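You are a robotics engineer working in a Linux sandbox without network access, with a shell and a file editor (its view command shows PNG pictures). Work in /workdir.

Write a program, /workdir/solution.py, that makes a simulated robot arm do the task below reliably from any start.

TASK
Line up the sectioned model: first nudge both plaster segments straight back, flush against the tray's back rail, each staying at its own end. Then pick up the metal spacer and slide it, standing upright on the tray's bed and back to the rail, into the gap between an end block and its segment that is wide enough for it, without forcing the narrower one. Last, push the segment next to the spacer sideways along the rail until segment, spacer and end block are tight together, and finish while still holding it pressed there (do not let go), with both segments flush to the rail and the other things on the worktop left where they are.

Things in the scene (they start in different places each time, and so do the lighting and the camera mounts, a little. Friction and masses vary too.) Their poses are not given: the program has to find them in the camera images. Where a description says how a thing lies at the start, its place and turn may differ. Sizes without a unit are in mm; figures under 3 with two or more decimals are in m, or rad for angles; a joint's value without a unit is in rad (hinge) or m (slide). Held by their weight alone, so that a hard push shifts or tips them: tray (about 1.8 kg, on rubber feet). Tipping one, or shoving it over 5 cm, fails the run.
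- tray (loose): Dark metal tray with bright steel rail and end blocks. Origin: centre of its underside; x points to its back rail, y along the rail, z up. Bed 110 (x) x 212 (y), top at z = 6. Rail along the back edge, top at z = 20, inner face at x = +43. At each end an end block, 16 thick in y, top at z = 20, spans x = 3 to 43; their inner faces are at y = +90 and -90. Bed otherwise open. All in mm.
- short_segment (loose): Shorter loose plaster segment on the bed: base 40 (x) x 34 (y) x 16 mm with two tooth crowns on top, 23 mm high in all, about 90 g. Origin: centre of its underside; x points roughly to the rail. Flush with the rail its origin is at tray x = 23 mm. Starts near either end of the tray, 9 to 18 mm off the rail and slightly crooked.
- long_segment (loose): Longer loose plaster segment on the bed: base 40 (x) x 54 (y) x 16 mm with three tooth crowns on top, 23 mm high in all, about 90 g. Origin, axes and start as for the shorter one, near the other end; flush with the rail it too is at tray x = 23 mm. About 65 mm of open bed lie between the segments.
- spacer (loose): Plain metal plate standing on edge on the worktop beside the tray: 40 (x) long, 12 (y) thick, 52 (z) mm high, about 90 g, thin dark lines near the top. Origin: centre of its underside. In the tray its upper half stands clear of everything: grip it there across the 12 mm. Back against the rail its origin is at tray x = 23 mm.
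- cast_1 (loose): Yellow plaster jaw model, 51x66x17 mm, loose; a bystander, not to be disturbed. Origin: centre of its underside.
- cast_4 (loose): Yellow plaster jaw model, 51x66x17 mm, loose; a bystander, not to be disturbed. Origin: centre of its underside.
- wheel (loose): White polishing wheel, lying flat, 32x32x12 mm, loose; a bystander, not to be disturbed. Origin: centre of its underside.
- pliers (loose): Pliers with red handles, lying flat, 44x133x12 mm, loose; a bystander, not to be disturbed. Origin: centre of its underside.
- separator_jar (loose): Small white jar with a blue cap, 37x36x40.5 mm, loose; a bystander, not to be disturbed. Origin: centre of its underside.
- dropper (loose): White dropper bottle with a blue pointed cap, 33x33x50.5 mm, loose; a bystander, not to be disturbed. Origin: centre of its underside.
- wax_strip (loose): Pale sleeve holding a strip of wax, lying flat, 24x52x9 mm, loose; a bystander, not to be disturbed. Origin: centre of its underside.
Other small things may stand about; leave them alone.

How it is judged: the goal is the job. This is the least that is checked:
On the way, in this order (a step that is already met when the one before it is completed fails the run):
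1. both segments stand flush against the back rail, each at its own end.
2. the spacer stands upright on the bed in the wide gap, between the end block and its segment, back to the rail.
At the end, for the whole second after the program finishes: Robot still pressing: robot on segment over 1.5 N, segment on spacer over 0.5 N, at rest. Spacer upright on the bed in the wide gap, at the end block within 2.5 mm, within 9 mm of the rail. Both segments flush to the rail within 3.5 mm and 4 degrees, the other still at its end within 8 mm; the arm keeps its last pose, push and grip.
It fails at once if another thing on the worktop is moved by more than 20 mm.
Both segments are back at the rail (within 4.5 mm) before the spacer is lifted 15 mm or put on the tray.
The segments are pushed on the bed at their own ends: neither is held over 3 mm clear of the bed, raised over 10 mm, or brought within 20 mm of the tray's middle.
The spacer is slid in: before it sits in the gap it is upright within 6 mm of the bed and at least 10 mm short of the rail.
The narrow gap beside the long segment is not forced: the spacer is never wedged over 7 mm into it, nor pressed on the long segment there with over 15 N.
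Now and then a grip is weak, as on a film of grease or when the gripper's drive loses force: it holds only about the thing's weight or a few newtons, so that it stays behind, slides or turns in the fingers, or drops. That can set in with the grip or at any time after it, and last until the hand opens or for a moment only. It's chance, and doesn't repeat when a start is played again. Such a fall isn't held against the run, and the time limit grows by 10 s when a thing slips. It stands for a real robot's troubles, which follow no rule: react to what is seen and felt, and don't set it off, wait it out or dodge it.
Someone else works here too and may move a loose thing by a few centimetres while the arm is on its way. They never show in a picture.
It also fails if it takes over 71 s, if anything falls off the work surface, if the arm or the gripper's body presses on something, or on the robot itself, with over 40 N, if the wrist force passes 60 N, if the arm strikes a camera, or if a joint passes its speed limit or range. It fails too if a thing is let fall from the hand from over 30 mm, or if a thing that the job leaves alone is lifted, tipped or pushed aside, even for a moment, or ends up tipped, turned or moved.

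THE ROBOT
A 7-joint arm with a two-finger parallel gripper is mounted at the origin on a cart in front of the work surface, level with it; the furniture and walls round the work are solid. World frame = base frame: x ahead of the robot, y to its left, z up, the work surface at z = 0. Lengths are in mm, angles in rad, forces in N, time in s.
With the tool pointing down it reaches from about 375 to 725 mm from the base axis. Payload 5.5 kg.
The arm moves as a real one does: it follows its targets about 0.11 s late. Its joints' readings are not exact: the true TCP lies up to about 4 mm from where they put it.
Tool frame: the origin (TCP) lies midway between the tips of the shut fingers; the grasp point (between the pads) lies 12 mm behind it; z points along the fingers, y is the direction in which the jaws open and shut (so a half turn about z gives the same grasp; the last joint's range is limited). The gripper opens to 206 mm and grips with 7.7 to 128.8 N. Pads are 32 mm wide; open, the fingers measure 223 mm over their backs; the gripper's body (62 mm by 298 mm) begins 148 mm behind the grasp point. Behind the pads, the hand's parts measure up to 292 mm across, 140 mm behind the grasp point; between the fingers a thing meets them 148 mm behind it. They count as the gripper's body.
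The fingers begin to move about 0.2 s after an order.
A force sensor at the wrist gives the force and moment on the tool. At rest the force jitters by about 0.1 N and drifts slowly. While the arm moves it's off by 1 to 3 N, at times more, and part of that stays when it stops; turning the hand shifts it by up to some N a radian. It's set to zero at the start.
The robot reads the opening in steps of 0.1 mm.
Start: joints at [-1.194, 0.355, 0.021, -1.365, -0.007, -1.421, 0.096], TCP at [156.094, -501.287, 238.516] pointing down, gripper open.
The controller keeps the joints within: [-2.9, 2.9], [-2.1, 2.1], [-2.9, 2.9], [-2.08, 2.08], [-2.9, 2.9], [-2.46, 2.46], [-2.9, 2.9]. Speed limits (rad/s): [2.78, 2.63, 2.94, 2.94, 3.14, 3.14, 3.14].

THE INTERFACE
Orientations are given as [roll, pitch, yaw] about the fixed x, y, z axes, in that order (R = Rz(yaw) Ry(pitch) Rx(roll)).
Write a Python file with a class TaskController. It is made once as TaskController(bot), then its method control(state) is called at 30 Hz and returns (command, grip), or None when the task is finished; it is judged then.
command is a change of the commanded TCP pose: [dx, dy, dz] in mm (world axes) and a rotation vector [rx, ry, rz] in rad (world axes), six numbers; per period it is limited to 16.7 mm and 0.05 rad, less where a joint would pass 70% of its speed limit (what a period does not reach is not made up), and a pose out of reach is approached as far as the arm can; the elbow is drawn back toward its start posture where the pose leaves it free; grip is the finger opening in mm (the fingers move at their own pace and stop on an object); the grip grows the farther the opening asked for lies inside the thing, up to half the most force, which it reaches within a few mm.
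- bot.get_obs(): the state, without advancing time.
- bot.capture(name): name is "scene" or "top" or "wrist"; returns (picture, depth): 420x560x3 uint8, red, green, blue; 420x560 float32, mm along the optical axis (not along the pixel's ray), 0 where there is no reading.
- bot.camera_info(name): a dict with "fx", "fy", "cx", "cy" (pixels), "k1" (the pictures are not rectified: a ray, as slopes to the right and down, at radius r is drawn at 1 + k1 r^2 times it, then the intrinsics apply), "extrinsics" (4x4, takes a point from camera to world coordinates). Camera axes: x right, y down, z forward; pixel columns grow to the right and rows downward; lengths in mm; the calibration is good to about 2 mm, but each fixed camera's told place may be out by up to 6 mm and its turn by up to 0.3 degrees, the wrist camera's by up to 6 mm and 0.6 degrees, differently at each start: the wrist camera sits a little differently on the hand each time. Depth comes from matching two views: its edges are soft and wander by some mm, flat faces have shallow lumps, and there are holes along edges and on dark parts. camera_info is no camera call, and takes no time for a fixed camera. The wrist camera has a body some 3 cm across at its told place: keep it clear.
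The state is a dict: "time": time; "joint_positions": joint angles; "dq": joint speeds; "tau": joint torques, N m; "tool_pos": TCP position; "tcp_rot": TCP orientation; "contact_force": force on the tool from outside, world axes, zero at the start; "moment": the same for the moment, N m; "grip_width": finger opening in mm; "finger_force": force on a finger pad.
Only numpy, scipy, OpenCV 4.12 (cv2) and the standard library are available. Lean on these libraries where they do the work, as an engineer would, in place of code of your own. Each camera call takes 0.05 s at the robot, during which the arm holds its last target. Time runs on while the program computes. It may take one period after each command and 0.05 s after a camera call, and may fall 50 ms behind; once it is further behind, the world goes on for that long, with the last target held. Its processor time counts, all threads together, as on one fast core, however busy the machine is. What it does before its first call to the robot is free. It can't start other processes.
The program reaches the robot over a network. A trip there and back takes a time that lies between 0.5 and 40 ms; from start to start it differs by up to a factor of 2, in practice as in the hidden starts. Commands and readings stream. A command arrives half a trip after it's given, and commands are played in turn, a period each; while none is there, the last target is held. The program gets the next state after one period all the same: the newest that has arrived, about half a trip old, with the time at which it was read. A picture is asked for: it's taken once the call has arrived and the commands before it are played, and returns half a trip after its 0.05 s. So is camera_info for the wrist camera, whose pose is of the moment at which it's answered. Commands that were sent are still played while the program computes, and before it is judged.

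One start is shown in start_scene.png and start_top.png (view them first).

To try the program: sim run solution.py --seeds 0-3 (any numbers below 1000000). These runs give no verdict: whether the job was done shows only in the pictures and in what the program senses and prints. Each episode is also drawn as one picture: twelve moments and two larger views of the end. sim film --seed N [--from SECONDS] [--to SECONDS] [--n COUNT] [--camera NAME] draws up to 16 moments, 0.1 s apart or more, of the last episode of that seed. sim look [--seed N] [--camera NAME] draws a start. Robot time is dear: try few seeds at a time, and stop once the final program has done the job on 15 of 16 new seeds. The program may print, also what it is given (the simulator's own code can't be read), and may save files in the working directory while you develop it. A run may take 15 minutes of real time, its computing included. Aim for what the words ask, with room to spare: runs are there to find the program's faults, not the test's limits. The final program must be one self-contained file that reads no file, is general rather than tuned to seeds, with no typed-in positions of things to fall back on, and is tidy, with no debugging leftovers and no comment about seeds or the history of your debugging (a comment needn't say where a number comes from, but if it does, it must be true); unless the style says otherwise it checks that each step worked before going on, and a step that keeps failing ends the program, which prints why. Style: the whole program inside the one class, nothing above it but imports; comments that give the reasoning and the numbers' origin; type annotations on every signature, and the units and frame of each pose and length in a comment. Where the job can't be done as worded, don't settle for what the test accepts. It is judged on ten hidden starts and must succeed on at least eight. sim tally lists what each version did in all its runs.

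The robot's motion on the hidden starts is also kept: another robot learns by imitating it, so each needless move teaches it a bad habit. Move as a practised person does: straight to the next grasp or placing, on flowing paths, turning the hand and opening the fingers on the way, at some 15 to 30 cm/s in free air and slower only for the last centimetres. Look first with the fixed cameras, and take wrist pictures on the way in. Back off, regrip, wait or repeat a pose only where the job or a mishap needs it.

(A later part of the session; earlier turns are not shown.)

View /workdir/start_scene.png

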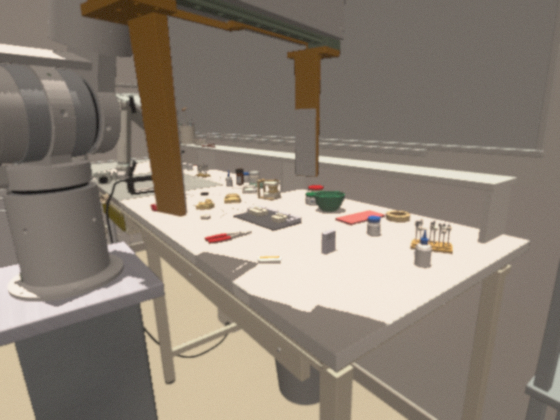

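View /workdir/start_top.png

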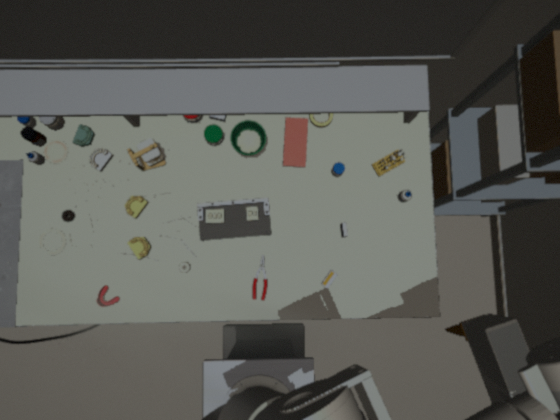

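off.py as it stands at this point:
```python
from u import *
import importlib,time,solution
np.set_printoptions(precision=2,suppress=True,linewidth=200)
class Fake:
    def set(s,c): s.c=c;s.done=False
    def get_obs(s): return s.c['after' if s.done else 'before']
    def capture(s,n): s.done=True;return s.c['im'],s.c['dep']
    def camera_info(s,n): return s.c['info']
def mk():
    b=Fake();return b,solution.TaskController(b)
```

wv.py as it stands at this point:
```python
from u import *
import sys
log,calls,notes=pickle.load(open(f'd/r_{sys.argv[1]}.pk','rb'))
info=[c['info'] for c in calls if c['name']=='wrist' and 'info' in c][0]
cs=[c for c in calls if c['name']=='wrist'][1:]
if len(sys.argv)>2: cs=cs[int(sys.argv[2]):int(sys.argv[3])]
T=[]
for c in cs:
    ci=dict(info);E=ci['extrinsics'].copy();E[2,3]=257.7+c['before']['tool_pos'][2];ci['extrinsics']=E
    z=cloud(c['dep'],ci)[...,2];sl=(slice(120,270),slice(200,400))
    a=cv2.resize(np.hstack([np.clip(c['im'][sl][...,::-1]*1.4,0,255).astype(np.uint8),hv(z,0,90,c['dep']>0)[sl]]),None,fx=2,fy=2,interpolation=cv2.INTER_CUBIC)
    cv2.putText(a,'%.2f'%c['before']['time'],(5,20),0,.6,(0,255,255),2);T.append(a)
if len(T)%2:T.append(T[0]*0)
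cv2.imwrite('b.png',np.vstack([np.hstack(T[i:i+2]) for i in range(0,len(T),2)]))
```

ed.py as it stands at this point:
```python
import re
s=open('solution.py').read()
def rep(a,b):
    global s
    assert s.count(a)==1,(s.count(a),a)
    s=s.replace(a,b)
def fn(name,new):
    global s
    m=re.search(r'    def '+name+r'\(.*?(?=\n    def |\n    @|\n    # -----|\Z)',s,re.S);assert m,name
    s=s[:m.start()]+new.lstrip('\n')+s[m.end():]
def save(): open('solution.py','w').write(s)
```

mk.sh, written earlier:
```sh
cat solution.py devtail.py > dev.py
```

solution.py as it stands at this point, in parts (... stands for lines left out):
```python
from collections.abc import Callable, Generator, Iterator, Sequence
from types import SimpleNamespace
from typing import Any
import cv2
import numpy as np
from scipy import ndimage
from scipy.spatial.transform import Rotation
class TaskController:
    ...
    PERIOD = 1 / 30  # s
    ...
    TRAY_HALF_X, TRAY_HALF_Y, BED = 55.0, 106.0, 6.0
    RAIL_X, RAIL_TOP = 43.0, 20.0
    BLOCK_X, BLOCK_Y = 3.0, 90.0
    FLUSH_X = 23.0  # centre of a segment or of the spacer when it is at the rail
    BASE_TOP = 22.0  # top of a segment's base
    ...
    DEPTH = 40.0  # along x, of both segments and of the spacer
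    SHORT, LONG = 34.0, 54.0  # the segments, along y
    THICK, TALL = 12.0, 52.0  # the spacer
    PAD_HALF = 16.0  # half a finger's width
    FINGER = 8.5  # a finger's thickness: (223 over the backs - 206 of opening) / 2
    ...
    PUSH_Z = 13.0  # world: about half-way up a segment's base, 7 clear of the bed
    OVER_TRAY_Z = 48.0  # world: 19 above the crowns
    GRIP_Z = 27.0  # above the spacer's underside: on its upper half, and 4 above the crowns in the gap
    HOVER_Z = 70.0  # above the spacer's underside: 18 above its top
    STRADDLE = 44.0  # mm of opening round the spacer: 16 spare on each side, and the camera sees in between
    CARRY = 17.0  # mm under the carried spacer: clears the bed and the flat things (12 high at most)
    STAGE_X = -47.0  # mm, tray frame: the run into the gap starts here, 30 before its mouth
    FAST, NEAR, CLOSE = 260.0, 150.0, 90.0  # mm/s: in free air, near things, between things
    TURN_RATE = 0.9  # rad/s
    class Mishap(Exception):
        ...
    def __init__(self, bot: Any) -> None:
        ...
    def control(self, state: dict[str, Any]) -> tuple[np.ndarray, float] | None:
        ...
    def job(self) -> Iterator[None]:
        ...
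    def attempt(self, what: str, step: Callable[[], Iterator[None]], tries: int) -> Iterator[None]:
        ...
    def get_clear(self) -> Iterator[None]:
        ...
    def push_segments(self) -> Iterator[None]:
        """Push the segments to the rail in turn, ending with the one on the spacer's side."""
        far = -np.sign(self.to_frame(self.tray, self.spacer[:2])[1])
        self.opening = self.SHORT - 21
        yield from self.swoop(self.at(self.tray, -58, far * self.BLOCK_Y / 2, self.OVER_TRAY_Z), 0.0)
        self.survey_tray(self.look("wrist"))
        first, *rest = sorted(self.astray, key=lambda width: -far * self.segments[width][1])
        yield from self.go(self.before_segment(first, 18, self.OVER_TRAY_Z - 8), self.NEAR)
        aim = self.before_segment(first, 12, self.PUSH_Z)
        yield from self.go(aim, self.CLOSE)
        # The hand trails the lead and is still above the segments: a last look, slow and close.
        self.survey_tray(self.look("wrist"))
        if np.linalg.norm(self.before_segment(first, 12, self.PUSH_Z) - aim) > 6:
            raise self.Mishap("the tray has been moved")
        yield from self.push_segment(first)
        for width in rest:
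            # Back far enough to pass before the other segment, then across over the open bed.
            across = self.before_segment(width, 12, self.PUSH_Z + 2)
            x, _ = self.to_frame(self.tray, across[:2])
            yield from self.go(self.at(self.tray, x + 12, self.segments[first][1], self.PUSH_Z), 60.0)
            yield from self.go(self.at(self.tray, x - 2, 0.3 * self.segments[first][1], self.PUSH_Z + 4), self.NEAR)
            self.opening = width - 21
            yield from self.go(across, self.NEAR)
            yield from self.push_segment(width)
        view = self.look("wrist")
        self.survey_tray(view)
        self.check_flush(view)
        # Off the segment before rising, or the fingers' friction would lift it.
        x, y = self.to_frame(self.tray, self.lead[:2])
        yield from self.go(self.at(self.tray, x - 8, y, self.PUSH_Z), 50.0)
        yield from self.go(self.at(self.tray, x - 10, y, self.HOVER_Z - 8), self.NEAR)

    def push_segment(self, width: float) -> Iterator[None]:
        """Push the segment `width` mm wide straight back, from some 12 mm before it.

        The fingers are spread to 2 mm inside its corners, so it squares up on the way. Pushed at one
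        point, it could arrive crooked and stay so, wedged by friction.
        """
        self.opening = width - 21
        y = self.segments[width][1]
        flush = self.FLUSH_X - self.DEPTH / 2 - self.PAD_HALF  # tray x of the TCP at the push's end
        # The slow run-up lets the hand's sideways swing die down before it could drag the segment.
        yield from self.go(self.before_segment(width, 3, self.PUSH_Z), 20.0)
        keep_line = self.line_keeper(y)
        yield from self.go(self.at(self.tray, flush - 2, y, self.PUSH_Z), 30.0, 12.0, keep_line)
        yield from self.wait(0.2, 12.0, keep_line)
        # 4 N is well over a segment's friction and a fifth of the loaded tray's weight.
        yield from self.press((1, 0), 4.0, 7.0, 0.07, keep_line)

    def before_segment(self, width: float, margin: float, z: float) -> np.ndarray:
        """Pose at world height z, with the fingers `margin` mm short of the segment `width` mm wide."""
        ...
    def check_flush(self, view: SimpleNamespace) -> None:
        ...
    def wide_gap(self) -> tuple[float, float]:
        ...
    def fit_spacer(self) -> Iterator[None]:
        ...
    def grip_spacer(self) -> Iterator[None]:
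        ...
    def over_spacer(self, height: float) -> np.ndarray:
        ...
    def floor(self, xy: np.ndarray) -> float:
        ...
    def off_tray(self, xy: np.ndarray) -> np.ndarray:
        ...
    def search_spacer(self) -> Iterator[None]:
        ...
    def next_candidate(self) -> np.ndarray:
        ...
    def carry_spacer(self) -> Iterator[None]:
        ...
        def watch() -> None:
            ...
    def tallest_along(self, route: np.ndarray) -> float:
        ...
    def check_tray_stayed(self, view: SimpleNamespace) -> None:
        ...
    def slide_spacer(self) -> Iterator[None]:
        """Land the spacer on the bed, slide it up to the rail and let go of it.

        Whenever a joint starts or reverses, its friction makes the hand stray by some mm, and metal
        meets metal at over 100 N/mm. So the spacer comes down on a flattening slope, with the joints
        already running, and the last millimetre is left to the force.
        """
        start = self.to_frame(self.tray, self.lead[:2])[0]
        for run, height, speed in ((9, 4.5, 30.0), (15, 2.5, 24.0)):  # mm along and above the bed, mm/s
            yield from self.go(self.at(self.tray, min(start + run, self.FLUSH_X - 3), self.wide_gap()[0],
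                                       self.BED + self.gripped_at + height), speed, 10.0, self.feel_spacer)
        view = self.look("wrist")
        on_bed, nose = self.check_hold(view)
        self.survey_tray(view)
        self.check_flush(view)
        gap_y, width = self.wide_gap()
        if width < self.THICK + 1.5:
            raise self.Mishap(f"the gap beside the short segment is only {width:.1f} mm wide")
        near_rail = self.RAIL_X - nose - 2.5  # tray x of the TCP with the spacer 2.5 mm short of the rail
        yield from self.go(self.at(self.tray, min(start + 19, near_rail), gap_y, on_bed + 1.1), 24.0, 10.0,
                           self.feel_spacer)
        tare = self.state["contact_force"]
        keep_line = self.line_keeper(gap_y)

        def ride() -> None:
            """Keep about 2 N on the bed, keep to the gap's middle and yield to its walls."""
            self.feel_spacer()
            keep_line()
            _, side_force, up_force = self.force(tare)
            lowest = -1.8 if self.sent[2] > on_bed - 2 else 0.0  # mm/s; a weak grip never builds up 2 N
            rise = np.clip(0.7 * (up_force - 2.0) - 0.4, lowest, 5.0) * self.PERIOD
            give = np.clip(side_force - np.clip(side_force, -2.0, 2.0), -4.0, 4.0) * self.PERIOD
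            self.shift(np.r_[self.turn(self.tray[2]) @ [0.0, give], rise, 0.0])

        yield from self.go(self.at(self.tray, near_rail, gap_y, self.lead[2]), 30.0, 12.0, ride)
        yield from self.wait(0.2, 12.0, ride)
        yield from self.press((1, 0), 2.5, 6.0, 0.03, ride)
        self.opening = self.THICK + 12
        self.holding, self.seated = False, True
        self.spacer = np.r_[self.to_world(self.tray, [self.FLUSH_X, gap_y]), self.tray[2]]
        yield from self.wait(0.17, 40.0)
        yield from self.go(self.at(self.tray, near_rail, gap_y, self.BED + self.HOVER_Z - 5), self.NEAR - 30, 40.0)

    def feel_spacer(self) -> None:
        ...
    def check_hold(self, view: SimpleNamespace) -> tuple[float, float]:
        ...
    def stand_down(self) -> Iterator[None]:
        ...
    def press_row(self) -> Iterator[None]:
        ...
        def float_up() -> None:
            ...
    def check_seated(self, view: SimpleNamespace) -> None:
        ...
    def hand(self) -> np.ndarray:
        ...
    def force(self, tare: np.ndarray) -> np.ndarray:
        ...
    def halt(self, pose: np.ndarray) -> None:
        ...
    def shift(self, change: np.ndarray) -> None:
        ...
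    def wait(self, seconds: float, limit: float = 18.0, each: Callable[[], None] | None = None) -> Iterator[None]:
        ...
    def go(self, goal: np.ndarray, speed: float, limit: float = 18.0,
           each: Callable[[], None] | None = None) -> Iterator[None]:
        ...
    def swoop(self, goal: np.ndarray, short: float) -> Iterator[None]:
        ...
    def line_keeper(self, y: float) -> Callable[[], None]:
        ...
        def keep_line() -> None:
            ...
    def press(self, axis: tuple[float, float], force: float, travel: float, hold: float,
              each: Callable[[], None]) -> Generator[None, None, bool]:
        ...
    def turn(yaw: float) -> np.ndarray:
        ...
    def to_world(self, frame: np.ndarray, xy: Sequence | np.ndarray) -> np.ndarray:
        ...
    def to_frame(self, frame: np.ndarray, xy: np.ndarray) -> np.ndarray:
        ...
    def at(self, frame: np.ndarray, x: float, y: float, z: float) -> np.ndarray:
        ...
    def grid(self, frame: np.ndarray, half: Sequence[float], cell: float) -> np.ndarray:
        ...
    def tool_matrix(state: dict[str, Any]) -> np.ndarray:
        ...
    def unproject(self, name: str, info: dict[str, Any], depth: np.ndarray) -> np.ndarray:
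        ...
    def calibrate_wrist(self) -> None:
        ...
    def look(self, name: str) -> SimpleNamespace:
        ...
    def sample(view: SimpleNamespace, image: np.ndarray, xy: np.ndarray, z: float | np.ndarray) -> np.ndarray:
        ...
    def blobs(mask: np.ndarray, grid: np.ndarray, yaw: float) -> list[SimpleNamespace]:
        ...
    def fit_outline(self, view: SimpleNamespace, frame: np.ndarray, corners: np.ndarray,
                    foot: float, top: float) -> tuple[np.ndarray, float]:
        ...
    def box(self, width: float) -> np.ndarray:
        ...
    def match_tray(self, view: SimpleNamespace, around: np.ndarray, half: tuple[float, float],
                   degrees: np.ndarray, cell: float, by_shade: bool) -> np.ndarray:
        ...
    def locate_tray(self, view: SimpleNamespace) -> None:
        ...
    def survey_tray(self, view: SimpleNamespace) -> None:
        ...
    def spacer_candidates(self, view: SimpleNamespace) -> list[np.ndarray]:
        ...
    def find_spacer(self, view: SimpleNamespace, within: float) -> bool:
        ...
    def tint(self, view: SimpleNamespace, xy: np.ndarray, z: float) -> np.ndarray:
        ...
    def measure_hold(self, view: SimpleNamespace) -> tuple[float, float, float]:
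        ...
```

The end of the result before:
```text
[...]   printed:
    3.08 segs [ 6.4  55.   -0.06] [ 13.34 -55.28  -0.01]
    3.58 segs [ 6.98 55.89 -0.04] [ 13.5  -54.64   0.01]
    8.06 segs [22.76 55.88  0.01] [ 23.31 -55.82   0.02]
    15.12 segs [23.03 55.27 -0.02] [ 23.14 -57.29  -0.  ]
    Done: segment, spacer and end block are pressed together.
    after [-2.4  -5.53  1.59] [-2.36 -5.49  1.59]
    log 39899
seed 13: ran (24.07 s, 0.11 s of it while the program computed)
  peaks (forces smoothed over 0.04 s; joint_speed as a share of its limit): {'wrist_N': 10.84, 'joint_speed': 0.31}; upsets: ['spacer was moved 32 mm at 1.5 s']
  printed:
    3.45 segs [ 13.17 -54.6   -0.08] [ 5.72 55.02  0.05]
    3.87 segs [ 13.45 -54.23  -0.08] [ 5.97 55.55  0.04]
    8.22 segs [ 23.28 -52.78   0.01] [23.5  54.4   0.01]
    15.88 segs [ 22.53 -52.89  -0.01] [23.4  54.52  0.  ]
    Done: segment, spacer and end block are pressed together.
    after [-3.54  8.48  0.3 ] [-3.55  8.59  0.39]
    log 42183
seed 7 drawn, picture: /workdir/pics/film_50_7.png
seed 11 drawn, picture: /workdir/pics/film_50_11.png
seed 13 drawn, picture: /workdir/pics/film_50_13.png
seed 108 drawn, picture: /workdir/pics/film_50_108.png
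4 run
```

```bash
cd /workdir; python3 plot.py 42278 2 12; python3 - <<'E'
from off import *
log,calls,notes=pickle.load(open('d/r_42278.pk','rb'));b,c=mk()
tr=log[-1][3]
for st,s,o,_ in log[::2]:
    if 6.4<st['time']<9.3:print('%.2f'%st['time'],c.to_frame(tr,s[:2]),c.to_frame(tr,st['tool_pos'][:2]),st['tool_pos'][2].round(1),st['contact_force'][:2]@c.turn(tr[2]),st['contact_force'][2].round(1),st['grip_width'])
E
python3 wv.py 42278 1 9
```

View /workdir/a.png

View /workdir/b.png

```text
6.45 [-32.14  29.58] [-27.08  45.27] 11.6 [0.02 1.02] -0.3 32.955999999999996
6.52 [-34.65  19.92] [-31.91  39.4 ] 13.0 [-1.68  1.46] -0.1 32.955999999999996
6.58 [-36.26   9.98] [-35.43  31.62] 14.7 [-1.3   1.05] 0.1 30.067
6.65 [-36.99  -0.09] [-37.36  21.78] 16.3 [-0.36  0.8 ] 1.4 18.724999999999998
6.72 [-37.06 -10.26] [-38.01  10.84] 17.3 [-1.99 -0.7 ] -0.1 14.445
6.78 [-36.83 -20.48] [-37.75  -0.34] 17.6 [-0.53 -0.74] 0.4 13.375
6.85 [-36.54 -30.56] [-37.05 -11.26] 17.3 [ 0.24 -1.09] 0.4 13.054
6.92 [-36.17 -39.83] [-36.35 -21.86] 16.7 [-0.26 -0.5 ] -0.1 13.054
6.98 [-35.63 -47.36] [-35.9  -32.13] 16.1 [-0.67 -0.49] 1.0 13.054
7.05 [-34.84 -52.47] [-35.69 -41.64] 15.6 [-2.14  0.1 ] 0.8 13.054
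7.12 [-33.82 -55.17] [-35.44 -49.53] 15.3 [-1.13 -1.07] 0.0 12.947000000000001
7.18 [-32.63 -56.12] [-34.78 -54.86] 15.1 [-0.85 -1.47] -0.5 12.947000000000001
7.25 [-31.36 -56.26] [-34.18 -57.54] 15.2 [-0.2  -0.89] 0.5 12.947000000000001
7.32 [-30.06 -55.71] [-33.73 -58.05] 15.4 [-1.28  0.51] 0.0 12.947000000000001
7.38 [-28.7  -55.58] [-31.64 -57.48] 16.0 [-0.86  0.64] -0.1 12.947000000000001
7.45 [-27.21 -55.75] [-28.43 -56.68] 16.2 [-0.66 -0.01] -0.1 12.947000000000001
7.52 [-25.54 -56.05] [-25.32 -56.04] 15.8 [-0.36  0.32] 0.3 12.947000000000001
7.58 [-23.67 -56.25] [-23.78 -56.01] 15.0 [-0.5   0.28] 0.3 12.947000000000001
7.65 [-21.68 -56.26] [-23.36 -56.32] 14.2 [-0.62  0.51] -0.3 13.054
7.72 [-19.71 -56.22] [-22.58 -56.41] 13.6 [-0.73  0.17] -0.2 13.054
7.78 [-17.99 -56.26] [-21.19 -56.17] 13.3 [-0.67  0.17] -0.3 12.947000000000001
7.85 [-16.5  -56.41] [-19.33 -55.71] 13.3 [-0.32  0.46] -0.3 12.947000000000001
7.92 [-15.35 -56.63] [-17.44 -55.23] 13.4 [-0.55  0.29] 0.0 12.947000000000001
7.98 [-14.64 -56.84] [-15.99 -54.96] 13.5 [-0.73  0.07] 0.2 12.947000000000001
8.05 [-14.2  -56.95] [-15.03 -54.98] 13.4 [-0.86  0.63] 0.4 12.947000000000001
8.12 [-13.83 -56.9 ] [-14.46 -55.4 ] 13.4 [-0.73  0.53] -0.0 13.054
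8.18 [-13.49 -56.69] [-14.18 -56.07] 13.4 [-0.78  0.28] -0.4 13.054
8.25 [-13.12 -56.4 ] [-13.99 -56.63] 13.4 [-0.69 -0.13] -0.2 13.054
8.32 [-12.77 -56.15] [-13.65 -56.94] 13.4 [-1.03  0.18] -0.5 13.054
8.38 [-12.41 -55.96] [-13.13 -57.12] 13.4 [-0.8   0.31] -0.4 13.054
8.45 [-12.33 -55.84] [-12.89 -57.19] 13.4 [-3.83  1.78] 2.1 13.054
8.52 [-12.39 -55.8 ] [-12.85 -57.23] 13.3 [-6.83  2.94] 5.8 13.054
8.63 [-12.52 -55.8 ] [-12.83 -57.47] 13.3 [-7.27  3.52] 6.7 13.054
8.70 [-13.06 -55.8 ] [-12.84 -57.79] 13.3 [-6.49  2.95] 4.9 13.054
8.77 [-14.22 -55.81] [-12.87 -58.28] 13.3 [-5.63  1.91] 2.8 13.054
8.83 [-15.96 -55.81] [-12.89 -58.86] 13.4 [-4.15  1.42] 0.1 13.054
8.90 [-17.88 -55.81] [-13.04 -59.2 ] 13.5 [0.26 0.03] 0.2 13.054
8.97 [-19.55 -55.81] [-14.56 -59.25] 13.4 [0.25 0.35] -0.7 13.054
9.03 [-20.68 -55.82] [-16.72 -58.56] 14.7 [-0.77  0.14] -1.6 13.054
9.10 [-21.33 -55.99] [-19.16 -57.75] 19.0 [0.2  0.33] -3.2 12.947000000000001
9.17 [-21.7  -57.15] [-22.67 -57.7 ] 26.4 [0.9  0.37] -2.6 12.947000000000001
9.23 [-21.91 -60.44] [-25.16 -58.01] 35.5 [-1.61  1.3 ] -2.1 12.947000000000001
```

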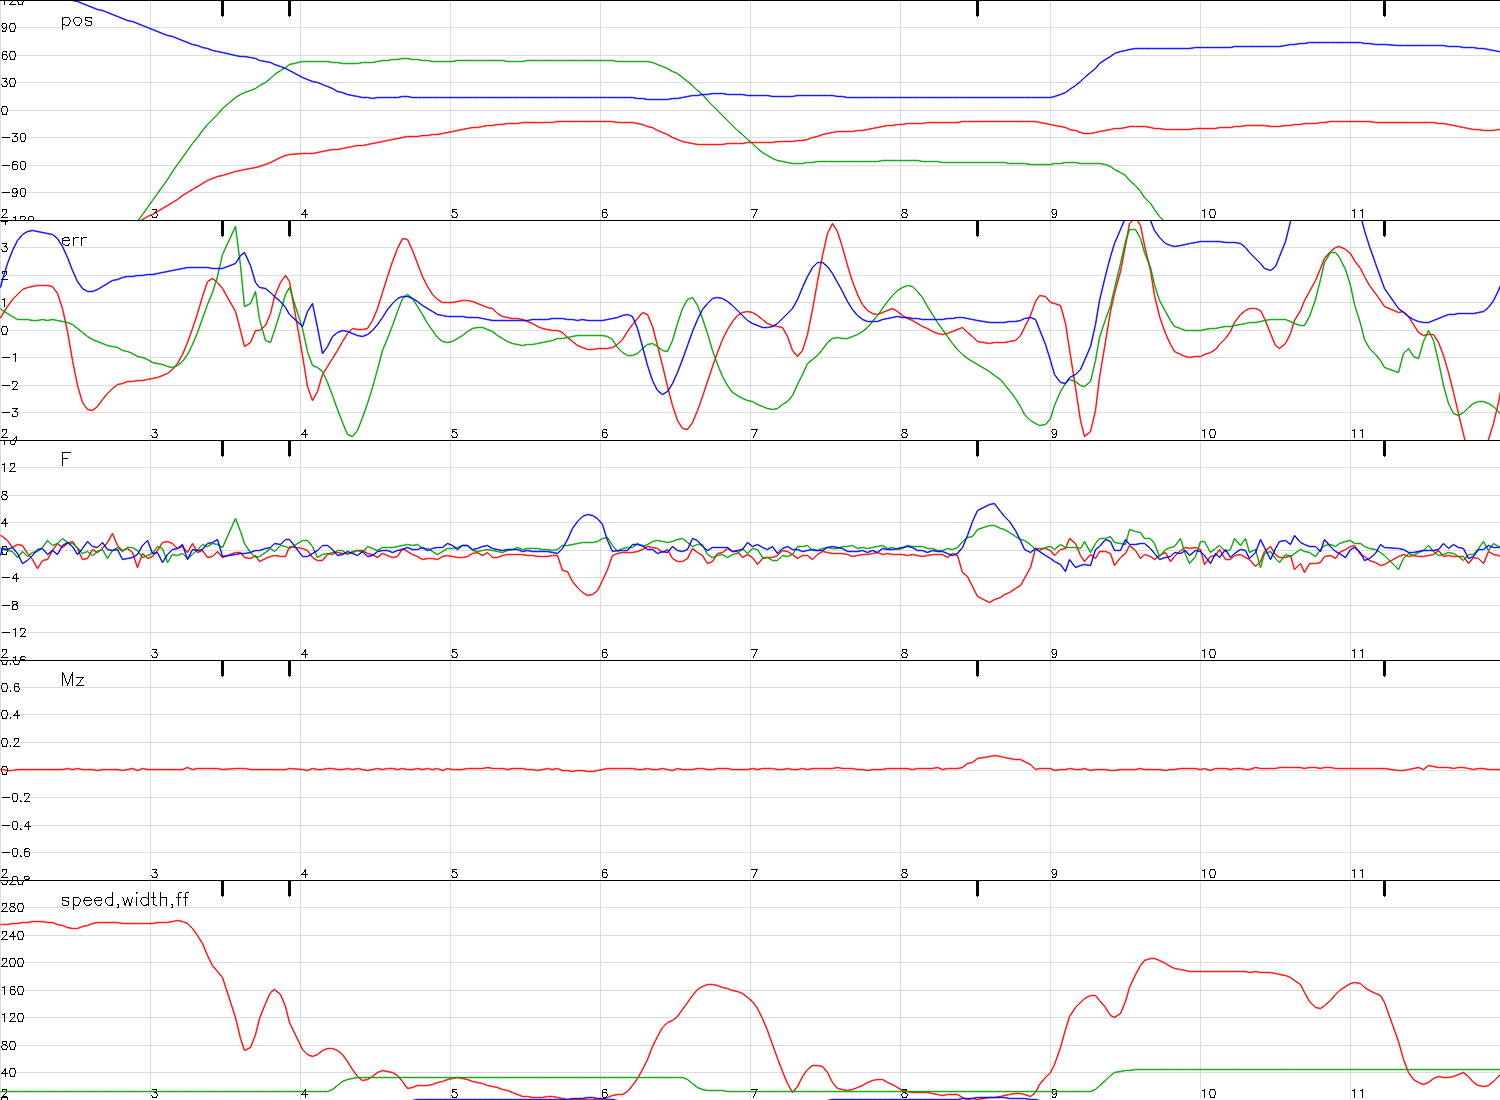

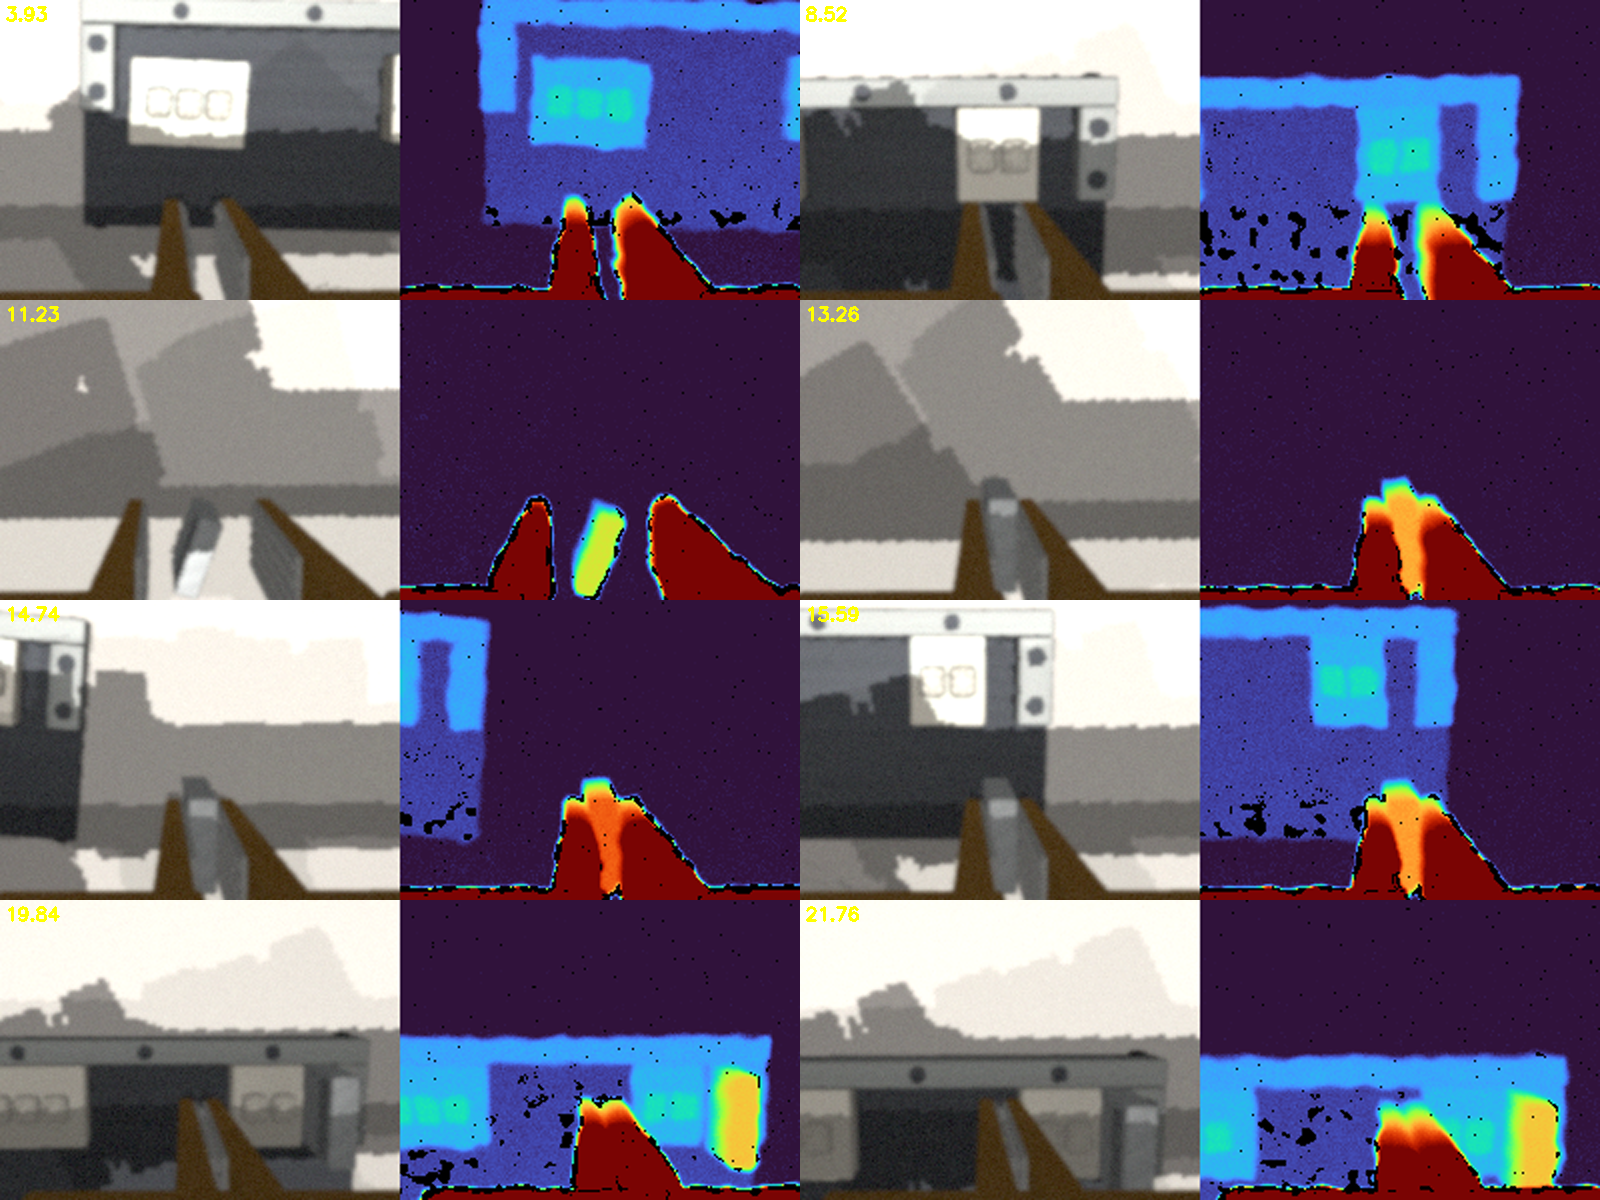

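```bash
cd /workdir; cat > e8.py <<'E'
from ed import *
rep('''        y = self.segments[width][1]
        flush =''','''        # The hand strays sideways by 2 to 3 mm and takes the segment along: let that not be into the wide gap.
        y = self.segments[width][1]
        y -= 1.5 * np.sign(y) if width == self.SHORT else 0.0
        flush =''')
rep('''        yield from self.go(self.before_segment(width, 3, self.PUSH_Z), 20.0)
        keep_line = self.line_keeper(y)
''','''        yield from self.go(self.before_segment(width, 3, self.PUSH_Z), 20.0)
        keep_line = self.line_keeper()
''')
rep('''        yield from self.press((1, 0), 4.0, 7.0, 0.07, keep_line)
''','''        yield from self.press((1, 0), 4.0, 7.0, 0.07, keep_line)
        self.shift(np.r_[self.turn(self.tray[2]) @ [-3.0, 0.0], 0.0, 0.0])  # ease off at once
        yield from self.wait(0.1, 12.0, keep_line)
''')
rep("keep_line = self.line_keeper(gap_y)","keep_line = self.line_keeper()")
fn('line_keeper','''
    def line_keeper(self) -> Callable[[], None]:
        """A call for every period that holds the hand to its commanded tray y against the joints' friction.

        It leans against the error in proportion; summing the error up would make the sticking joints hunt.
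        """
        trim = 0.0  # mm along tray y

        def keep_line() -> None:
            nonlocal trim
            wanted = self.to_frame(self.tray, self.sent[:2])[1] - trim
            error = np.clip(wanted - self.to_frame(self.tray, self.hand()[:2])[1], -3.0, 3.0)
            change = 0.3 * (0.6 * error - trim)
            trim += change
            self.shift(np.r_[self.turn(self.tray[2]) @ [0.0, change], 0.0, 0.0])

        return keep_line
''')
rep("self.at(self.tray, x - 8, y, self.PUSH_Z), 50.0)","self.at(self.tray, x - 5, y, self.PUSH_Z), 50.0)")
rep("self.at(self.tray, x - 10, y,","self.at(self.tray, x - 7, y,")
rep('''            yield from self.go(self.at(self.tray, x + 12, self.segments[first][1], self.PUSH_Z), 60.0)
''','''            yield from self.go(self.at(self.tray, min(x + 12, -20), self.segments[first][1], self.PUSH_Z), 60.0)
''')
save()
E
python3 e8.py; sh mk.sh; sim run dev.py --seeds 7,108,120,121
```

```text
seed 7: ran (24.24 s, 0.1 s of it while the program computed)
  peaks (forces smoothed over 0.04 s; joint_speed as a share of its limit): {'wrist_N': 11.33, 'joint_speed': 0.38}
  printed:
    3.48 segs [ 11.77 -55.63   0.02] [ 7.84 55.13 -0.03]
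    3.92 segs [ 12.91 -54.93   0.04] [ 8.   55.52 -0.03]
    8.64 segs [ 22.74 -54.53  -0.01] [22.79 55.75 -0.01]
    15.65 segs [ 23.09 -54.69   0.01] [22.81 55.61  0.  ]
    Done: segment, spacer and end block are pressed together.
    after [-3.94  6.04  4.26] [-4.23  5.81  2.94]
    log 42278
seed 108: ran (23.89 s, 0.1 s of it while the program computed)
  peaks (forces smoothed over 0.04 s; joint_speed as a share of its limit): {'wrist_N': 8.45, 'joint_speed': 0.2}; upsets: ['spacer was moved 27 mm at 1.7 s']
  printed:
    3.11 segs [  9.48 -55.5    0.06] [ 7.35 54.32  0.  ]
    3.56 segs [  9.21 -54.52   0.07] [ 7.45 54.65  0.01]
    8.38 segs [ 23.27 -54.9    0.01] [23.8 53.  -0. ]
    15.43 segs [ 22.76 -54.66   0.01] [22.96 53.65 -0.01]
    Done: segment, spacer and end block are pressed together.
    after [0.48 6.81 0.21] [0.41 6.8  0.13]
    log 40044
seed 120: ran (22.46 s, 0.11 s of it while the program computed)
  peaks (forces smoothed over 0.04 s; joint_speed as a share of its limit): {'wrist_N': 8.48, 'joint_speed': 0.26}
  printed:
    2.98 segs [10.31 54.86 -0.01] [ 13.65 -55.21  -0.02]
    3.50 segs [10.1  55.15 -0.02] [ 13.96 -54.91  -0.01]
    8.03 segs [23.38 53.67 -0.01] [ 23.26 -55.5   -0.02]
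    13.57 segs [23.74 53.48 -0.01] [ 23.5  -54.86   0.02]
    Done: segment, spacer and end block are pressed together.
    after [-0.09 -6.33  0.26] [-1.26 -7.37  0.61]
    log 41927
seed 121: ran (21.82 s, 0.1 s of it while the program computed)
  peaks (forces smoothed over 0.04 s; joint_speed as a share of its limit): {'wrist_N': 7.59, 'joint_speed': 0.27}; upsets: ['spacer was moved 15 mm at 1.8 s']
  printed:
    2.94 segs [  6.75 -56.14  -0.02] [10.36 55.44  0.02]
    3.42 segs [  7.01 -55.9   -0.04] [10.72 55.6   0.02]
    8.28 segs [ 23.35 -55.2   -0.01] [22.7  54.32  0.01]
    13.16 segs [ 23.65 -54.9   -0.01] [23.19 54.82 -0.01]
    Done: segment, spacer and end block are pressed together.
    after [-1.88  6.06  0.75] [-1.74  6.15  0.64]
    log 38711
seed 7 drawn, picture: /workdir/pics/film_54_7.png
seed 108 drawn, picture: /workdir/pics/film_54_108.png
seed 120 drawn, picture: /workdir/pics/film_54_120.png
seed 121 drawn, picture: /workdir/pics/film_54_121.png
4 run
```

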